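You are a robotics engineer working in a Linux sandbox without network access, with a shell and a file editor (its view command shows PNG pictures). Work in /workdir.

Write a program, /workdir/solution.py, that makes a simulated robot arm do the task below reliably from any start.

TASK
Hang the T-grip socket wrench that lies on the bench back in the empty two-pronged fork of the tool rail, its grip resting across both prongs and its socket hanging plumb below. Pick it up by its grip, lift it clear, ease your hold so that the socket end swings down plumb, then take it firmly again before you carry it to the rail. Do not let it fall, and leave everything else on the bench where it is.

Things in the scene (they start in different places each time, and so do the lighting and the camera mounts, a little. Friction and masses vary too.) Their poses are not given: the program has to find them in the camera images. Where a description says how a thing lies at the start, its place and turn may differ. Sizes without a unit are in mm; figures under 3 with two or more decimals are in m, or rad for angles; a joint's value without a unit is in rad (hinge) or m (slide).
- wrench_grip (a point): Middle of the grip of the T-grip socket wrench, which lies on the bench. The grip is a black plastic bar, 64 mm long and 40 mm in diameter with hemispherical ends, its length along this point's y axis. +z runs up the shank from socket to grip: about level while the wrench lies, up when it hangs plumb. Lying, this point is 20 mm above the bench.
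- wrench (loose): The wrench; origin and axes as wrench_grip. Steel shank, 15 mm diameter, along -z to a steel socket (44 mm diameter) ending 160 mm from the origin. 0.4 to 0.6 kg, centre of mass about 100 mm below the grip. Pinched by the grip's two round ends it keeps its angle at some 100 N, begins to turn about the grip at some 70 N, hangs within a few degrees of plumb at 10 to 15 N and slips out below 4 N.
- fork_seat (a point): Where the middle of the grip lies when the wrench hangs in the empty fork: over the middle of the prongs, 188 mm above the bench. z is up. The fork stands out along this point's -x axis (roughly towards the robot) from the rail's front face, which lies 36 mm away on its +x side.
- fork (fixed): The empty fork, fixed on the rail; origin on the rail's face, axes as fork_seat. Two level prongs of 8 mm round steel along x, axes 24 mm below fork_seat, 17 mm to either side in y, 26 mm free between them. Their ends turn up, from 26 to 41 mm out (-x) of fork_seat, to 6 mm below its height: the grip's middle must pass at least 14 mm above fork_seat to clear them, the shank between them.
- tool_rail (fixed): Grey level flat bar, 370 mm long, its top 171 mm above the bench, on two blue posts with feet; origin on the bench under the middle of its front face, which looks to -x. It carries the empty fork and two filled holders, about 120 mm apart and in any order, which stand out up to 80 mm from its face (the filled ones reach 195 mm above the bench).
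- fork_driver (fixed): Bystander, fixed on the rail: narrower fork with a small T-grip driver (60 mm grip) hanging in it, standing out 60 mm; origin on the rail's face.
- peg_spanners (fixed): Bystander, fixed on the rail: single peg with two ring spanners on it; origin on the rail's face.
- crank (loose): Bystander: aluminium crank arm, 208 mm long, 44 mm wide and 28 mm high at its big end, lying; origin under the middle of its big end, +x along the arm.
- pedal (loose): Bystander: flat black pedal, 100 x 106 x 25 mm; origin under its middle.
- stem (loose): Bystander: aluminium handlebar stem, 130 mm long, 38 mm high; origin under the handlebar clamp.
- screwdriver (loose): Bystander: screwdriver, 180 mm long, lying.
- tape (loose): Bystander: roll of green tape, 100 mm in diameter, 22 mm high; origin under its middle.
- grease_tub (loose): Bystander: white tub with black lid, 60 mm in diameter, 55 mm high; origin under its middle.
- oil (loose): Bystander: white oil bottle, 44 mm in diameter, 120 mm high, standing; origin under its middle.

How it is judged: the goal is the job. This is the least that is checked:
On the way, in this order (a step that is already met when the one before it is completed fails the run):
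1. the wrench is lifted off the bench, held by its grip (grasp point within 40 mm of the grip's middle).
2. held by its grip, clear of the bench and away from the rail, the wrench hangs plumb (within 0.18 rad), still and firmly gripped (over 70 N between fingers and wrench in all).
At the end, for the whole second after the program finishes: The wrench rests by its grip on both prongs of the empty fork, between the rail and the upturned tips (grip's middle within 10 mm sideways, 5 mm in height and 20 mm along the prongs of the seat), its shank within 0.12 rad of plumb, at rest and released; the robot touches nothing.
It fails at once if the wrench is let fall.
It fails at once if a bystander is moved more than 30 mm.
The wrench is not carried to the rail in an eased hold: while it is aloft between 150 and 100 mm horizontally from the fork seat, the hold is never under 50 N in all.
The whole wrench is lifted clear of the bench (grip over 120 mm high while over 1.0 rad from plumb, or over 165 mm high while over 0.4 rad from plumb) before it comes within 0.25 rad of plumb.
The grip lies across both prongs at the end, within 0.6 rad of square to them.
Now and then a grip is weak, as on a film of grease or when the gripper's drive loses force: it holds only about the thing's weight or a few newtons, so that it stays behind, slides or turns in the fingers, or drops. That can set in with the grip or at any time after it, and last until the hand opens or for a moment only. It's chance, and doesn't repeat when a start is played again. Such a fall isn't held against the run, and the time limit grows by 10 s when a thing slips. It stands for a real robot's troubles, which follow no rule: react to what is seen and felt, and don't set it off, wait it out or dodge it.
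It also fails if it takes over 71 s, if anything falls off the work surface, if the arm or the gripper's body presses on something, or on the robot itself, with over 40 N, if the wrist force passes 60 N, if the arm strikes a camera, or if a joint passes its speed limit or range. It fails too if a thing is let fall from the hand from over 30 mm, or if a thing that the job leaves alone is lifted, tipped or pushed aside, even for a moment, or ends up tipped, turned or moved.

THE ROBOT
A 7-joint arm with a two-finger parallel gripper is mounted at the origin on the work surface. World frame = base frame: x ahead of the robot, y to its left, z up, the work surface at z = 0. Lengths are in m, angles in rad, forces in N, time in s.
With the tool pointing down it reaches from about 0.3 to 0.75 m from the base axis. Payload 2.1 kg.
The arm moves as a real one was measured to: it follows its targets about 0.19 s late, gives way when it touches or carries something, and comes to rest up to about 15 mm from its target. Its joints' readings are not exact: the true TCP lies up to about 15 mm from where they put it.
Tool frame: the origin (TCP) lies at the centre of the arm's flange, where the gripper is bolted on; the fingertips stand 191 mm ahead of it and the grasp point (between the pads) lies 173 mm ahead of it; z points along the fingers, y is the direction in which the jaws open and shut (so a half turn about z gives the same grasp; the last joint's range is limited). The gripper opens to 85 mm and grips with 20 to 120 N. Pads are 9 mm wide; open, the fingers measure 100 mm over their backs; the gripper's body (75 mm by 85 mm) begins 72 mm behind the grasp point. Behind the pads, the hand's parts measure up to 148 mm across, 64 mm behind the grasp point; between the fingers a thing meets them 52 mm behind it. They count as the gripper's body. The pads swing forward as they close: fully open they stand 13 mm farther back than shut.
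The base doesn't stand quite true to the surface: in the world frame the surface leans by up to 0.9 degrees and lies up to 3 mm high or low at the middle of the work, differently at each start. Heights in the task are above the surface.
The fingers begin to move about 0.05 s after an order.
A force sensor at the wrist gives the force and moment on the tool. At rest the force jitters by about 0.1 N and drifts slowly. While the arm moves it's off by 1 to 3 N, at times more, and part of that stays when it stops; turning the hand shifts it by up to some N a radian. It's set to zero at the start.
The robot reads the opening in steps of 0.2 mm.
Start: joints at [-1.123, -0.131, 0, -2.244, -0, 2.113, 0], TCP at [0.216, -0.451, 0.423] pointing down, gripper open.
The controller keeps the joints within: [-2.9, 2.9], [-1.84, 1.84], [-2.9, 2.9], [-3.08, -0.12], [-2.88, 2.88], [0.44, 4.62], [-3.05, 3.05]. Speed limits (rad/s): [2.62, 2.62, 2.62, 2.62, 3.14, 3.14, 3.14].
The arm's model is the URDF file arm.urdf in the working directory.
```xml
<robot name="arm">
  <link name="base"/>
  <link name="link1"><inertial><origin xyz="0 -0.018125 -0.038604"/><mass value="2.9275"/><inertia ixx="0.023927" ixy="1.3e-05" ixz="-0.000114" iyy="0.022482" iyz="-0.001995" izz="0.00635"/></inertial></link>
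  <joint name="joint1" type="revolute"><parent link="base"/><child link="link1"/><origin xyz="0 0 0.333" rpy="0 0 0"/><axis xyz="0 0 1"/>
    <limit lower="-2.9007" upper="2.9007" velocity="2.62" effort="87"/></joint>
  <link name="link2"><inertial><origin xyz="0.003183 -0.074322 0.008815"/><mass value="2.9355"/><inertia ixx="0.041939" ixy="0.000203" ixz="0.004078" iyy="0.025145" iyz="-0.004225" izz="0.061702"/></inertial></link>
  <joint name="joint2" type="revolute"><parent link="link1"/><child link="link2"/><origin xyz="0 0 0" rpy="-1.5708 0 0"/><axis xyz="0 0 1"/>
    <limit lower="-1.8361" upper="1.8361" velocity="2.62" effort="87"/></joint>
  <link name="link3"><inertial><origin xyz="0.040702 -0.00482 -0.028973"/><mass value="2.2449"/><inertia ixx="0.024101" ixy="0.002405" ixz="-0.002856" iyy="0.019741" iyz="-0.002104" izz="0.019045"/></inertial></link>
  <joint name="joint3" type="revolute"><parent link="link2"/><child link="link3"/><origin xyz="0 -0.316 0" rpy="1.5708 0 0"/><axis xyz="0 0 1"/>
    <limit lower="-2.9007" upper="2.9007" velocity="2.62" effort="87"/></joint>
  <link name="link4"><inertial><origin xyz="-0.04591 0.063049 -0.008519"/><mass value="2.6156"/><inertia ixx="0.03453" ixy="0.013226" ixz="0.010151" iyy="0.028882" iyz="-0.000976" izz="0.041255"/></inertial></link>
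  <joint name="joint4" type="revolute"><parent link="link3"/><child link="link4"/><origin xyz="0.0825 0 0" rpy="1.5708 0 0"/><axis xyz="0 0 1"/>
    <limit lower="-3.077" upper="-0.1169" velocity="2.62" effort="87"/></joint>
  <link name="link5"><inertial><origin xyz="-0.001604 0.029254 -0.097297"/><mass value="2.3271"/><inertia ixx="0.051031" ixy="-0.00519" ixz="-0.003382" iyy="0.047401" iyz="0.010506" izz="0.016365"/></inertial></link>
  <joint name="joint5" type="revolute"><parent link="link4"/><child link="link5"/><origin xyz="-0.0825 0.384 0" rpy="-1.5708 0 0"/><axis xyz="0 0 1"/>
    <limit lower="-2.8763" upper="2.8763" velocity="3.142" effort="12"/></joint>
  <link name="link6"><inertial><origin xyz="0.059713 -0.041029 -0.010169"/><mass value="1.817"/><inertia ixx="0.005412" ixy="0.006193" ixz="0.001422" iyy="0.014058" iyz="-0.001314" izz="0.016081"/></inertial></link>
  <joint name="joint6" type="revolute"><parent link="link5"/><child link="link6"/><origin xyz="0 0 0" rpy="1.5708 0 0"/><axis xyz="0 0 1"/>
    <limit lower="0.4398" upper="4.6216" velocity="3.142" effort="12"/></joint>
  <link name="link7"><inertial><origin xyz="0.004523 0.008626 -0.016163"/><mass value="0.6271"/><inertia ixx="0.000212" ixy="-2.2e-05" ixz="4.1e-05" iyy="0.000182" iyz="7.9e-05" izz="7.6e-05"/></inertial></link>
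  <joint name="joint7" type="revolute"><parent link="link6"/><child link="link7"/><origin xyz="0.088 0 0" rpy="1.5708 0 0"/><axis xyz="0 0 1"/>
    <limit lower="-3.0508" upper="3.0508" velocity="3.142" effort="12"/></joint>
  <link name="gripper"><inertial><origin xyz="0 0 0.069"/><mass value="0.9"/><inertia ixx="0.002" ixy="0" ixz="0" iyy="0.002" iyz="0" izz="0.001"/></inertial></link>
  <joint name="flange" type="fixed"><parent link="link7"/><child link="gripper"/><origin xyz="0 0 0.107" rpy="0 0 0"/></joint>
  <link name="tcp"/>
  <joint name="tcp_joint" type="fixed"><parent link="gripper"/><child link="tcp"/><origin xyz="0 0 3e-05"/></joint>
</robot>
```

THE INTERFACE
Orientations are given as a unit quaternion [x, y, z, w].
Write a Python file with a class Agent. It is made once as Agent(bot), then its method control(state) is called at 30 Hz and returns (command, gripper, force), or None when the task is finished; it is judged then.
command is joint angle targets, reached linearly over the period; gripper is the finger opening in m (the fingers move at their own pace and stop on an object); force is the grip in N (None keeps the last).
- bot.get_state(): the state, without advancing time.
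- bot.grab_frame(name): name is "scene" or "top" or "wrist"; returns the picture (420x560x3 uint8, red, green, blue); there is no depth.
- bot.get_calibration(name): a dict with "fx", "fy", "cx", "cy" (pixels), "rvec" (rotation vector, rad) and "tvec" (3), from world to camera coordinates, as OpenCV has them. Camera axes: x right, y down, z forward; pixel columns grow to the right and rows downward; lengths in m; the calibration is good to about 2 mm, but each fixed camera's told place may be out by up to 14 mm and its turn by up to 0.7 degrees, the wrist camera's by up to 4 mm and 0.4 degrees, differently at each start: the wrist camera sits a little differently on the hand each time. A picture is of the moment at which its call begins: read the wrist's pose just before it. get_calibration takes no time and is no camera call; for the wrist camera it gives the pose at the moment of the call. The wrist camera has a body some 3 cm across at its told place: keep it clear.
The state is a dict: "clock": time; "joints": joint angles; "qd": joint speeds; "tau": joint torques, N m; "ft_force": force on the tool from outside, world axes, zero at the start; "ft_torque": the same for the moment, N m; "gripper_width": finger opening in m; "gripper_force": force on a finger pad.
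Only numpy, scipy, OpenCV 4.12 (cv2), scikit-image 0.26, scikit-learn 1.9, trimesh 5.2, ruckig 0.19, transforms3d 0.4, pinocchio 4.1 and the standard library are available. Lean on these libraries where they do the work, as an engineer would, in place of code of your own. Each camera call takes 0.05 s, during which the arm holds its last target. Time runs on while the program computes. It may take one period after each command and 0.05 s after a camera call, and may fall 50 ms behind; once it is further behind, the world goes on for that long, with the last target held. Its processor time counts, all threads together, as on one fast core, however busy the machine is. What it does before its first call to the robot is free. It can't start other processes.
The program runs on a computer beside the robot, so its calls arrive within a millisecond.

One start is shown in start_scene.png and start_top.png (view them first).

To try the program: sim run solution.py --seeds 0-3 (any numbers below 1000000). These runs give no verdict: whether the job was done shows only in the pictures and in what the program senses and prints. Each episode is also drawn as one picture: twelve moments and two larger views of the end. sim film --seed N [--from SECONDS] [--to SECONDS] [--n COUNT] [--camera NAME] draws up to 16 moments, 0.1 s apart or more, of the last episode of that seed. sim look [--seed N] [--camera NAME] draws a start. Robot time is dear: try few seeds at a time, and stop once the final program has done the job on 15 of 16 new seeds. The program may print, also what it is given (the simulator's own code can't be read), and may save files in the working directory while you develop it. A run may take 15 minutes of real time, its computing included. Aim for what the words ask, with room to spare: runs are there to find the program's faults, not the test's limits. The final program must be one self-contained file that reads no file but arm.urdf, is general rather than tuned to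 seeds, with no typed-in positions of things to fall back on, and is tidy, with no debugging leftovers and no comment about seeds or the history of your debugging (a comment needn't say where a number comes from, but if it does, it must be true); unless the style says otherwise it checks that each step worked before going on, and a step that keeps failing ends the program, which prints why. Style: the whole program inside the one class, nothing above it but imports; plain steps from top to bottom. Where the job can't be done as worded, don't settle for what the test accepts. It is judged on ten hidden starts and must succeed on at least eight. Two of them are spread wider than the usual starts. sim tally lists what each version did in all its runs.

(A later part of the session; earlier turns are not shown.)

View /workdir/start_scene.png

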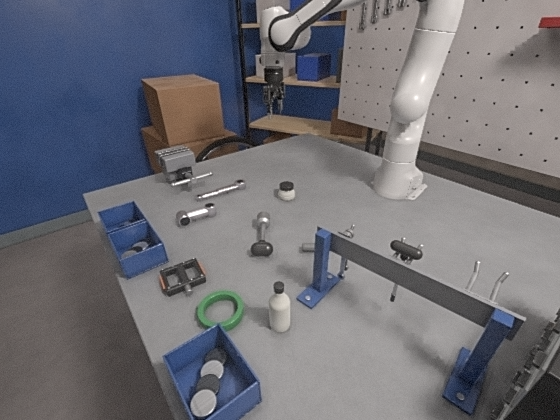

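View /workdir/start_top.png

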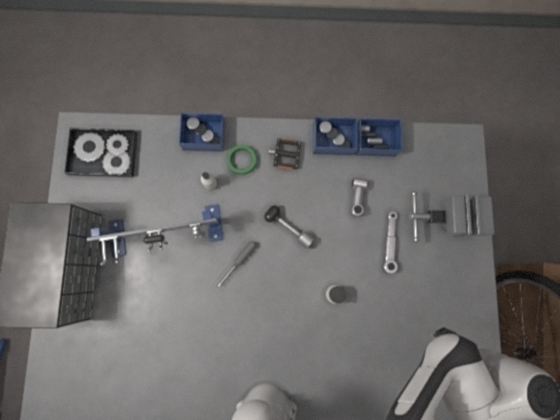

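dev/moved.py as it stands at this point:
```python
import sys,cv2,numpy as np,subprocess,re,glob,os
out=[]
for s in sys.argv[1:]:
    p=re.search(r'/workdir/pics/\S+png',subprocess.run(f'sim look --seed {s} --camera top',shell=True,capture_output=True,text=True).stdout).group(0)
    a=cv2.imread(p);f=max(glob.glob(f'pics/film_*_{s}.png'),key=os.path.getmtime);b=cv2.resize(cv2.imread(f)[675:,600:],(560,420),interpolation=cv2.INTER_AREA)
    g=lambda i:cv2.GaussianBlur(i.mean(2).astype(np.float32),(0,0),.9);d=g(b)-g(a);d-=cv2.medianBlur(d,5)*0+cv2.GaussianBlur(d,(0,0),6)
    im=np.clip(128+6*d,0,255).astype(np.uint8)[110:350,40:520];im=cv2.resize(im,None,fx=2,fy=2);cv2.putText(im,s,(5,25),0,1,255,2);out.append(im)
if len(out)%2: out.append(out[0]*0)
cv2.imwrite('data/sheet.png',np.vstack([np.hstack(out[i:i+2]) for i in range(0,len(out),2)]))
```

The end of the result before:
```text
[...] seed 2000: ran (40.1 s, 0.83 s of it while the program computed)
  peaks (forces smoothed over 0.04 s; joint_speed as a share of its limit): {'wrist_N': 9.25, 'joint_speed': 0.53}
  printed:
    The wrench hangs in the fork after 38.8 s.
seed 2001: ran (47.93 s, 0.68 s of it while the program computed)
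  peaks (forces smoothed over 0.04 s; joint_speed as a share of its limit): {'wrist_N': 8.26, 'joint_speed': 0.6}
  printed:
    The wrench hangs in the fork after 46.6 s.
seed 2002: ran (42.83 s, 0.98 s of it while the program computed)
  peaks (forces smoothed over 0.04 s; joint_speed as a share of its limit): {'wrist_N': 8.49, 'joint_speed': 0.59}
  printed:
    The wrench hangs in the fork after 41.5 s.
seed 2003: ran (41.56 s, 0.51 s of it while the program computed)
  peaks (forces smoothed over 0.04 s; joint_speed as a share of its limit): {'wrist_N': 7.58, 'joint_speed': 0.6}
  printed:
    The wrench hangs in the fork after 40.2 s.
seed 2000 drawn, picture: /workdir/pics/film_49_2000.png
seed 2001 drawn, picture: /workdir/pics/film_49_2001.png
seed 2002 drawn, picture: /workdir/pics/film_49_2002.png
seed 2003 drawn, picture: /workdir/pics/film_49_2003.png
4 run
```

```bash
cd /workdir && sim run solution.py --seeds 2004-2007 2>&1 | tail -60
```

```text
seed 2004: ran (41.15 s, 0.72 s of it while the program computed)
  peaks (forces smoothed over 0.04 s; joint_speed as a share of its limit): {'wrist_N': 6.96, 'joint_speed': 0.58}
  printed:
    The wrench hangs in the fork after 39.8 s.
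seed 2005: ran (42.49 s, 0.78 s of it while the program computed)
  peaks (forces smoothed over 0.04 s; joint_speed as a share of its limit): {'wrist_N': 6.65, 'joint_speed': 0.6}
  printed:
    The wrench hangs in the fork after 41.1 s.
seed 2006: ran (42.56 s, 0.84 s of it while the program computed)
  peaks (forces smoothed over 0.04 s; joint_speed as a share of its limit): {'wrist_N': 7.63, 'joint_speed': 0.47}
  printed:
    The wrench hangs in the fork after 41.2 s.
seed 2007: ran (46.53 s, 1.25 s of it while the program computed)
  peaks (forces smoothed over 0.04 s; joint_speed as a share of its limit): {'wrist_N': 8.66, 'joint_speed': 0.59}
  printed:
    The wrench hangs in the fork after 45.1 s.
seed 2004 drawn, picture: /workdir/pics/film_53_2004.png
seed 2005 drawn, picture: /workdir/pics/film_53_2005.png
seed 2006 drawn, picture: /workdir/pics/film_53_2006.png
seed 2007 drawn, picture: /workdir/pics/film_53_2007.png
4 run
```

```bash
cd /workdir && sim run solution.py --seeds 2008-2011 2>&1 | tail -60
```

View /workdir/pics/film_53_2007.png

```text
seed 2008: ran (43.33 s, 0.95 s of it while the program computed)
  peaks (forces smoothed over 0.04 s; joint_speed as a share of its limit): {'wrist_N': 7.05, 'joint_speed': 0.44}
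  printed:
    The wrench hangs in the fork after 42.0 s.
seed 2009: ran (43.39 s, 1.11 s of it while the program computed)
  peaks (forces smoothed over 0.04 s; joint_speed as a share of its limit): {'wrist_N': 8.82, 'joint_speed': 0.56}
  printed:
    The wrench hangs in the fork after 42.0 s.
seed 2010: ran (41.73 s, 0.85 s of it while the program computed)
  peaks (forces smoothed over 0.04 s; joint_speed as a share of its limit): {'wrist_N': 8.27, 'joint_speed': 0.52}
  printed:
    The wrench hangs in the fork after 40.4 s.
seed 2011: ran (43.37 s, 1.08 s of it while the program computed)
  peaks (forces smoothed over 0.04 s; joint_speed as a share of its limit): {'wrist_N': 10.44, 'joint_speed': 0.55}
  printed:
    The wrench hangs in the fork after 42.0 s.
seed 2008 drawn, picture: /workdir/pics/film_57_2008.png
seed 2009 drawn, picture: /workdir/pics/film_57_2009.png
seed 2010 drawn, picture: /workdir/pics/film_57_2010.png
seed 2011 drawn, picture: /workdir/pics/film_57_2011.png
4 run
```

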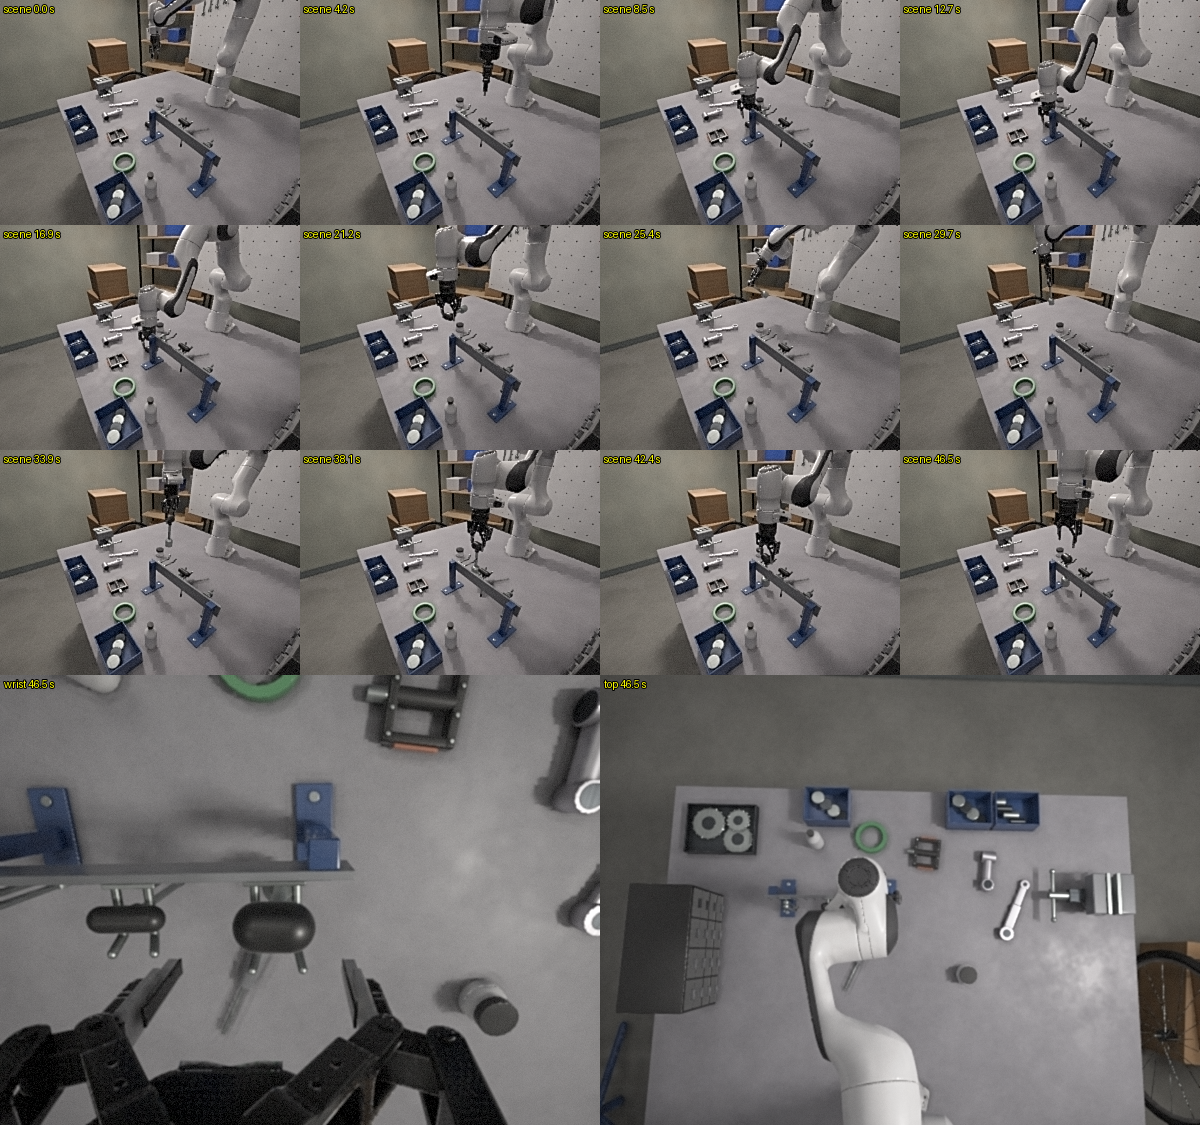

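```bash
cd /workdir && sim run solution.py --seeds 2012-2015 2>&1 | tail -60; sim tally | tail -40; python - <<'E'
import cv2,glob,numpy as np
t=[]
for s in range(2000,2016):
    f=sorted(glob.glob(f'pics/film_*_{s}.png'))[-1]
    im=cv2.imread(f)[-450:,:600]
    im=cv2.resize(im,(400,300),interpolation=cv2.INTER_AREA)
    cv2.putText(im,str(s),(320,20),0,0.7,(0,255,255),2)
    t.append(im)
cv2.imwrite('dev/ends.png',np.vstack([np.hstack(t[i:i+4]) for i in range(0,16,4)]))
E
```

View /workdir/dev/ends.png

```text
seed 2012: ran (42.73 s, 0.53 s of it while the program computed)
  peaks (forces smoothed over 0.04 s; joint_speed as a share of its limit): {'wrist_N': 8.21, 'joint_speed': 0.46}
  printed:
    The wrench hangs in the fork after 41.4 s.
seed 2013: ran (54.08 s, 0.71 s of it while the program computed)
  peaks (forces smoothed over 0.04 s; joint_speed as a share of its limit): {'wrist_N': 9.07, 'joint_speed': 0.52}
  printed:
    The grip is off the middle of the pads: putting the wrench down.
    The wrench hangs in the fork after 52.7 s.
seed 2014: ran (41.41 s, 0.84 s of it while the program computed)
  peaks (forces smoothed over 0.04 s; joint_speed as a share of its limit): {'wrist_N': 6.82, 'joint_speed': 0.57}
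  printed:
    The wrench hangs in the fork after 40.1 s.
seed 2015: ran (65.48 s, 1.57 s of it while the program computed)
  peaks (forces smoothed over 0.04 s; joint_speed as a share of its limit): {'wrist_N': 7.36, 'joint_speed': 0.6}
  printed:
    Attempt 1 failed at 20.0 s: the hand would not centre on the grip.
    The wrench hangs in the fork after 64.1 s.
seed 2012 drawn, picture: /workdir/pics/film_61_2012.png
seed 2013 drawn, picture: /workdir/pics/film_61_2013.png
seed 2014 drawn, picture: /workdir/pics/film_61_2014.png
seed 2015 drawn, picture: /workdir/pics/film_61_2015.png
4 run
versions 1-6: 8 runs
version 7, dev/dbg2.py: 2 runs, on seeds 6-7; peak wrist force 26 N, highest fall 142 mm, largest shift of a thing to be left alone 0 mm
version 8, dev/dbg2.py: 1 runs, on seeds 7; peak wrist force 7 N, highest fall 0 mm, largest shift of a thing to be left alone 0 mm
version 9, dev/dbg.py: 4 runs, on seeds 6,8,11,26; peak wrist force 56 N, highest fall 0 mm, largest shift of a thing to be left alone 0 mm
version 10, dev/dbg.py: 4 runs, on seeds 8,23,26,95; peak wrist force 24 N, highest fall 175 mm, largest shift of a thing to be left alone 153 mm
version 11, dev/edge.py: 2 runs, on seeds 31,40; peak wrist force 10 N, highest fall 1 mm, largest shift of a thing to be left alone 0 mm
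version 12, dev/walk.py: 4 runs, on seeds 31,40,63,92; peak wrist force 13 N, highest fall 122 mm, largest shift of a thing to be left alone 0 mm
version 13, dev/dbg.py: 4 runs, on seeds 8,23,31,92; peak wrist force 15 N, highest fall 7 mm, largest shift of a thing to be left alone 0 mm
version 14, dev/inj.py: 4 runs, on seeds 44,47,63,97; peak wrist force 11 N, highest fall 89 mm, largest shift of a thing to be left alone 0 mm
version 15, dev/inj.py: 4 runs, on seeds 26,31,44,95; peak wrist force 29 N, highest fall 114 mm, largest shift of a thing to be left alone 69 mm
version 16, dev/dbg.py: 4 runs, on seeds 14,19,78,84; peak wrist force 11 N, highest fall 0 mm, largest shift of a thing to be left alone 2 mm
version 17, solution.py: 4 runs, on seeds 1000-1003; peak wrist force 16 N, highest fall 0 mm, largest shift of a thing to be left alone 0 mm
version 18, solution.py as it stands: 16 runs, on seeds 2000-2015; peak wrist force 10 N, highest fall 1 mm, largest shift of a thing to be left alone 0 mm
```

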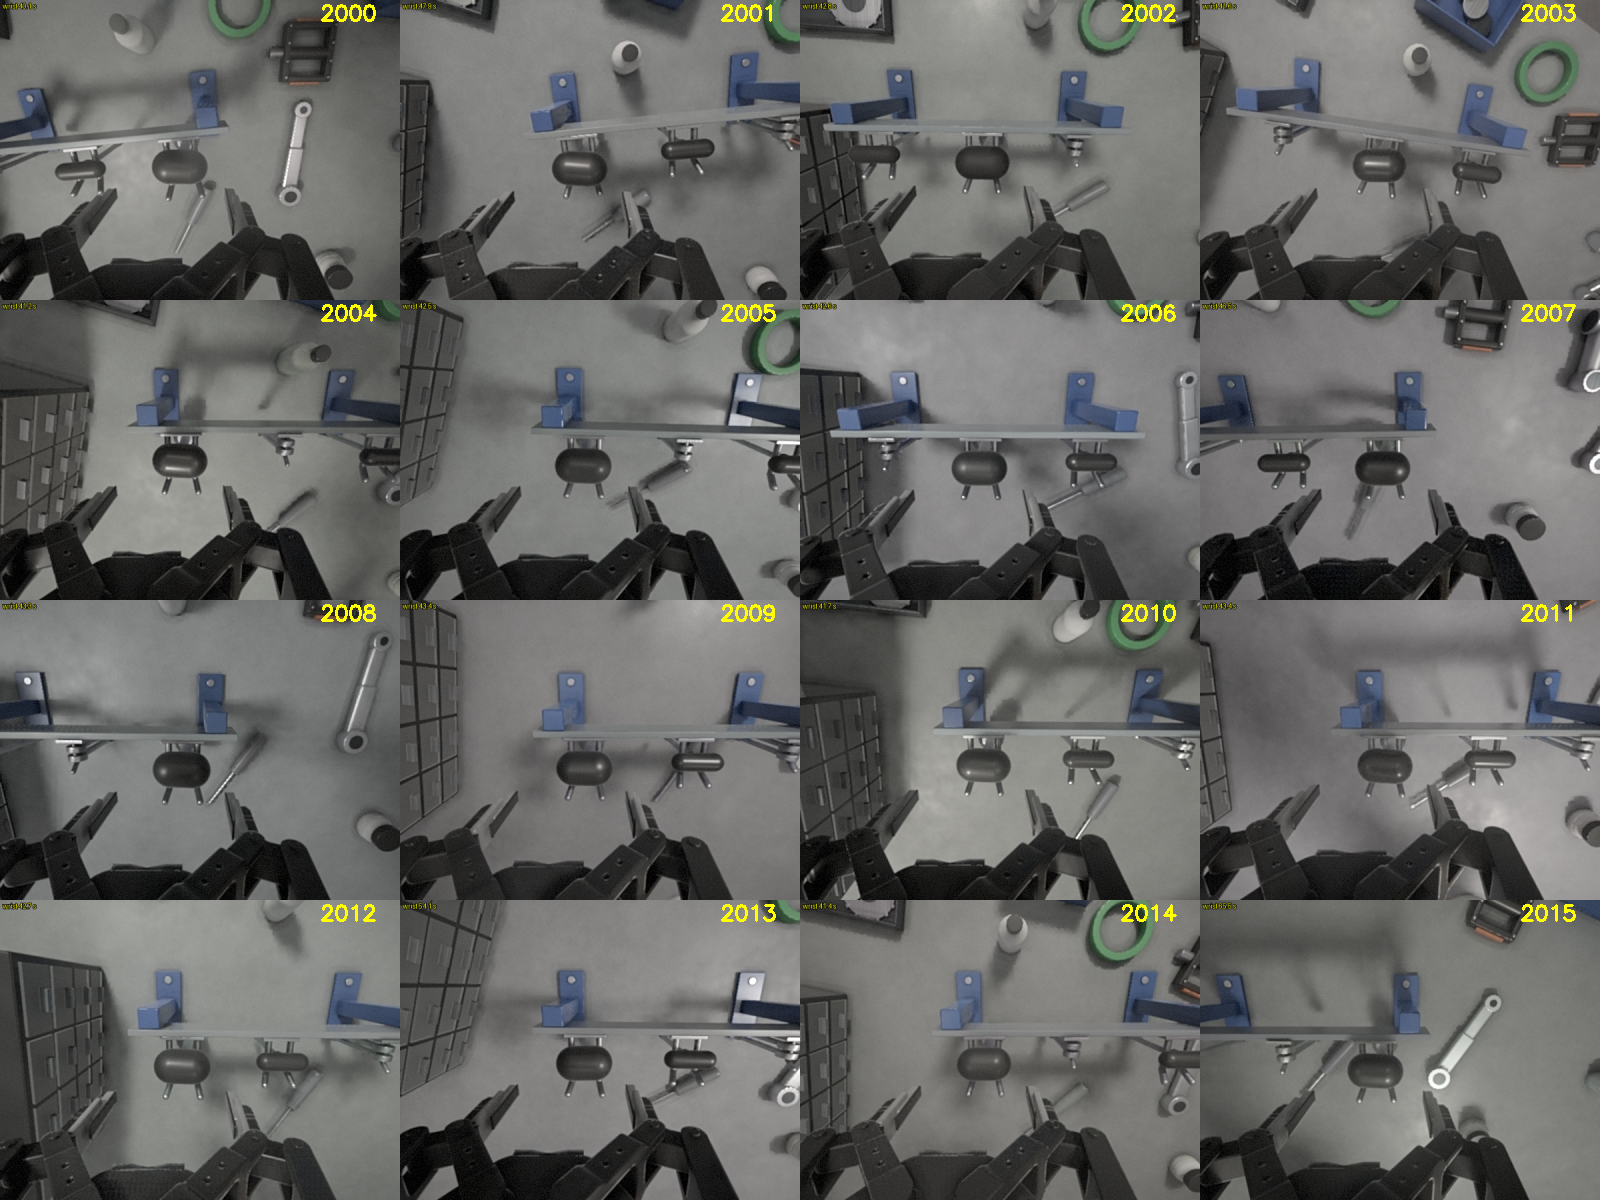

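View /workdir/pics/film_61_2015.png

View /workdir/pics/film_61_2013.png

```bash
cd /workdir && sim film --seed 2015 --from 7 --to 37 --n 16 --camera wrist; grep -n "would not centre" -B45 solution.py | head -90; grep -n -i "seed\|debug\|imwrite\|open(" solution.py; wc -l solution.py
```

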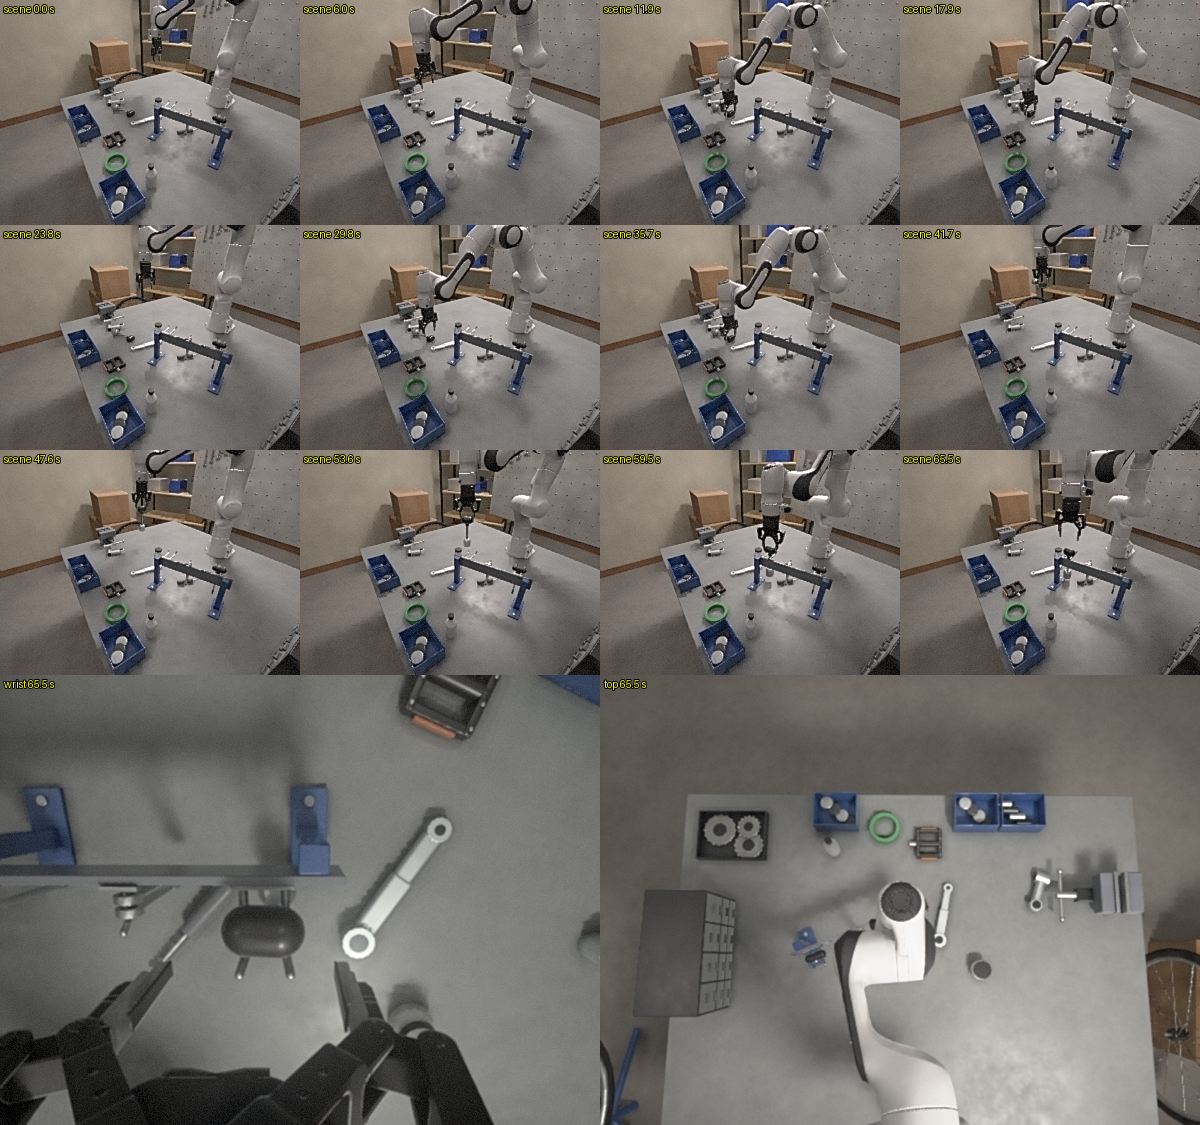

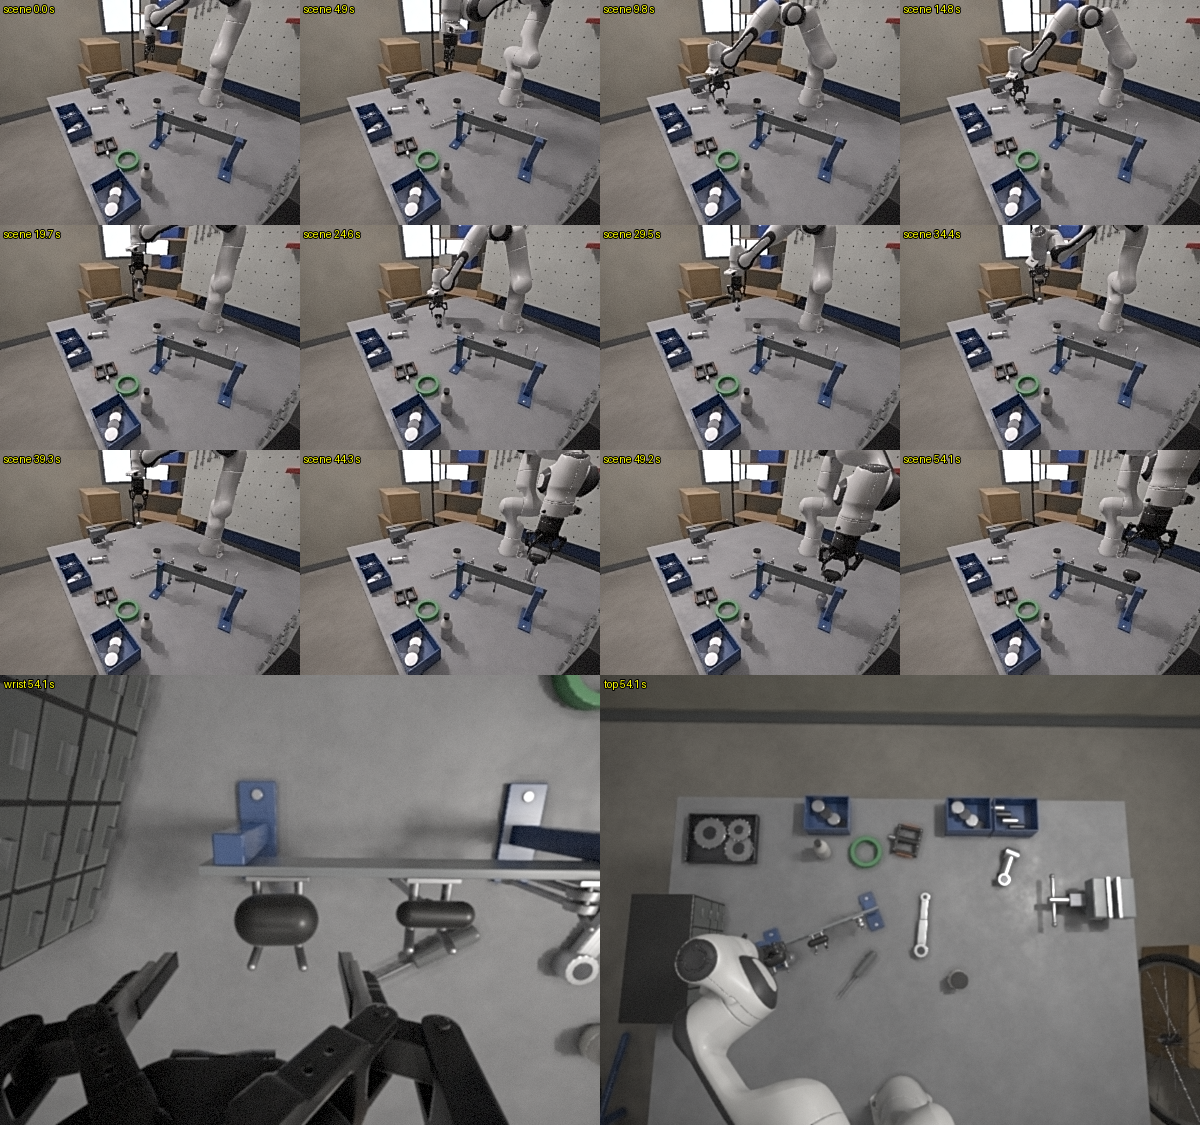

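```text
picture: /workdir/pics/part_12_2015.png
184-
185-    def pick_up(self):
186-        """Pinch the two ends of the lying grip, leaning the hand away from anything it meets."""
187-        self.socket_side = np.sign(np.cos(self.wrench[3] - self.goal[3]))
188-        for leans in range(3):
189-            try:
190-                self.wrench = yield from self.take_grip(self.wrench)
191-                self.bench = self.wrench[2] - self.GRIP_RADIUS
192-                return
193-            except self.Touch:
194-                if leans == 2:
195-                    raise
196-                push = self.relative([0, 0, 0, self.goal[3]], (self.load() - self.untouched)[:3])[0]
197-                print("The hand met something beside the grip: leaning away.")
198-                self.untouched, self.trimming = None, True
199-                yield from self.move(self.raised(self.goal, self.wrench[2] + 0.1 - self.goal[2], self.tilt), 0.15, 0.8)
200-                tilt = self.tilt + 0.35 * (np.sign(push) if abs(push) > 1.5 else self.socket_side)
201-                self.opening = self.NARROW
202-                yield from self.move(self.raised(np.r_[self.wrench[:3], self.goal[3]], 0.1, tilt), 0.15, 0.5, tilt=tilt)
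203-                yield from self.settle(0.004)
204-
205-    def take_grip(self, grip):
206-        """Centre the open hand on the grip by sight and close it. Returns the grip's pose."""
207-        self.untouched = self.load()
208-        if self.goal[2] - grip[2] > 0.03:
209-            yield from self.move(self.raised(self.square_to(grip), 0.05, self.tilt), 0.15, 0.4)
210-            yield from self.settle(0.004, 1.7)
211-            grip = self.see_grip(self.look(), grip, 0.02)
212-            self.opening = self.NARROW
213-        aim = np.zeros(4)
214-        for tries in range(5):
215-            self.trimming = True
216-            yield from self.move(self.raised(self.square_to(grip) + aim, -self.BITE, self.tilt), 0.035, 0.3)
217-            yield from self.settle(0.001, 1.7)
218-            self.trimming = False
219-            yield from self.wait(0.25)
220-            view = self.look()
221-            grip = self.see_grip(view, grip, 0.008)
222-            miss = np.r_[self.in_hand(view, grip) - [0, 0, self.BITE], np.sin(grip[3] - view.hand[3])]
223-            if (abs(miss) < [0.0007, 0.003, 0.003, 0.025]).all():
224-                break
225-            if tries:
226-                # Friction can hold the arm a little short of its goal, so aim past it.
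227-                aim[:3] += view.axes[:, 0] * np.clip(miss[0], -0.0008, 0.0008)
228-        if (abs(miss) > [0.0013, 0.005, 0.005, 0.08]).any():
229:            raise self.Setback("the hand would not centre on the grip")
1031 solution.py
```

View /workdir/pics/part_12_2015.png

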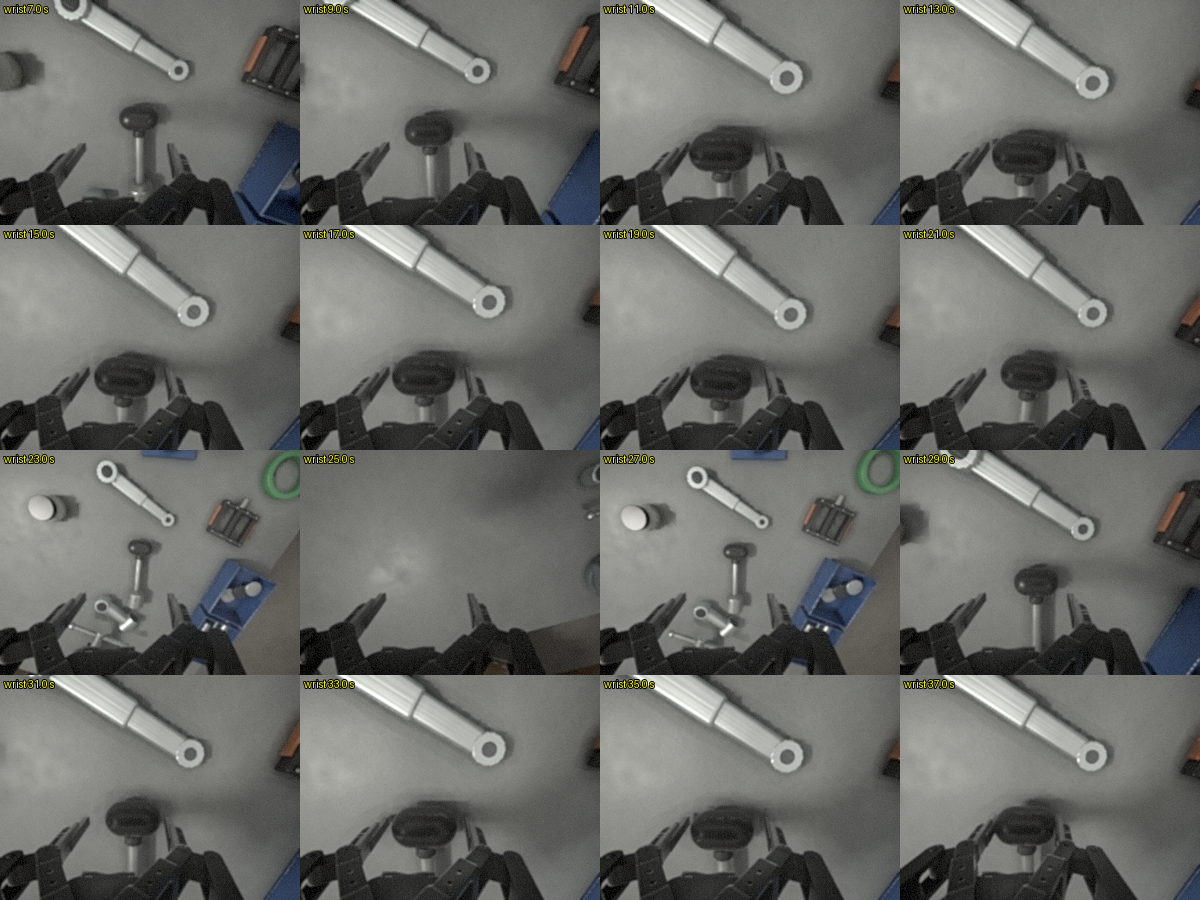

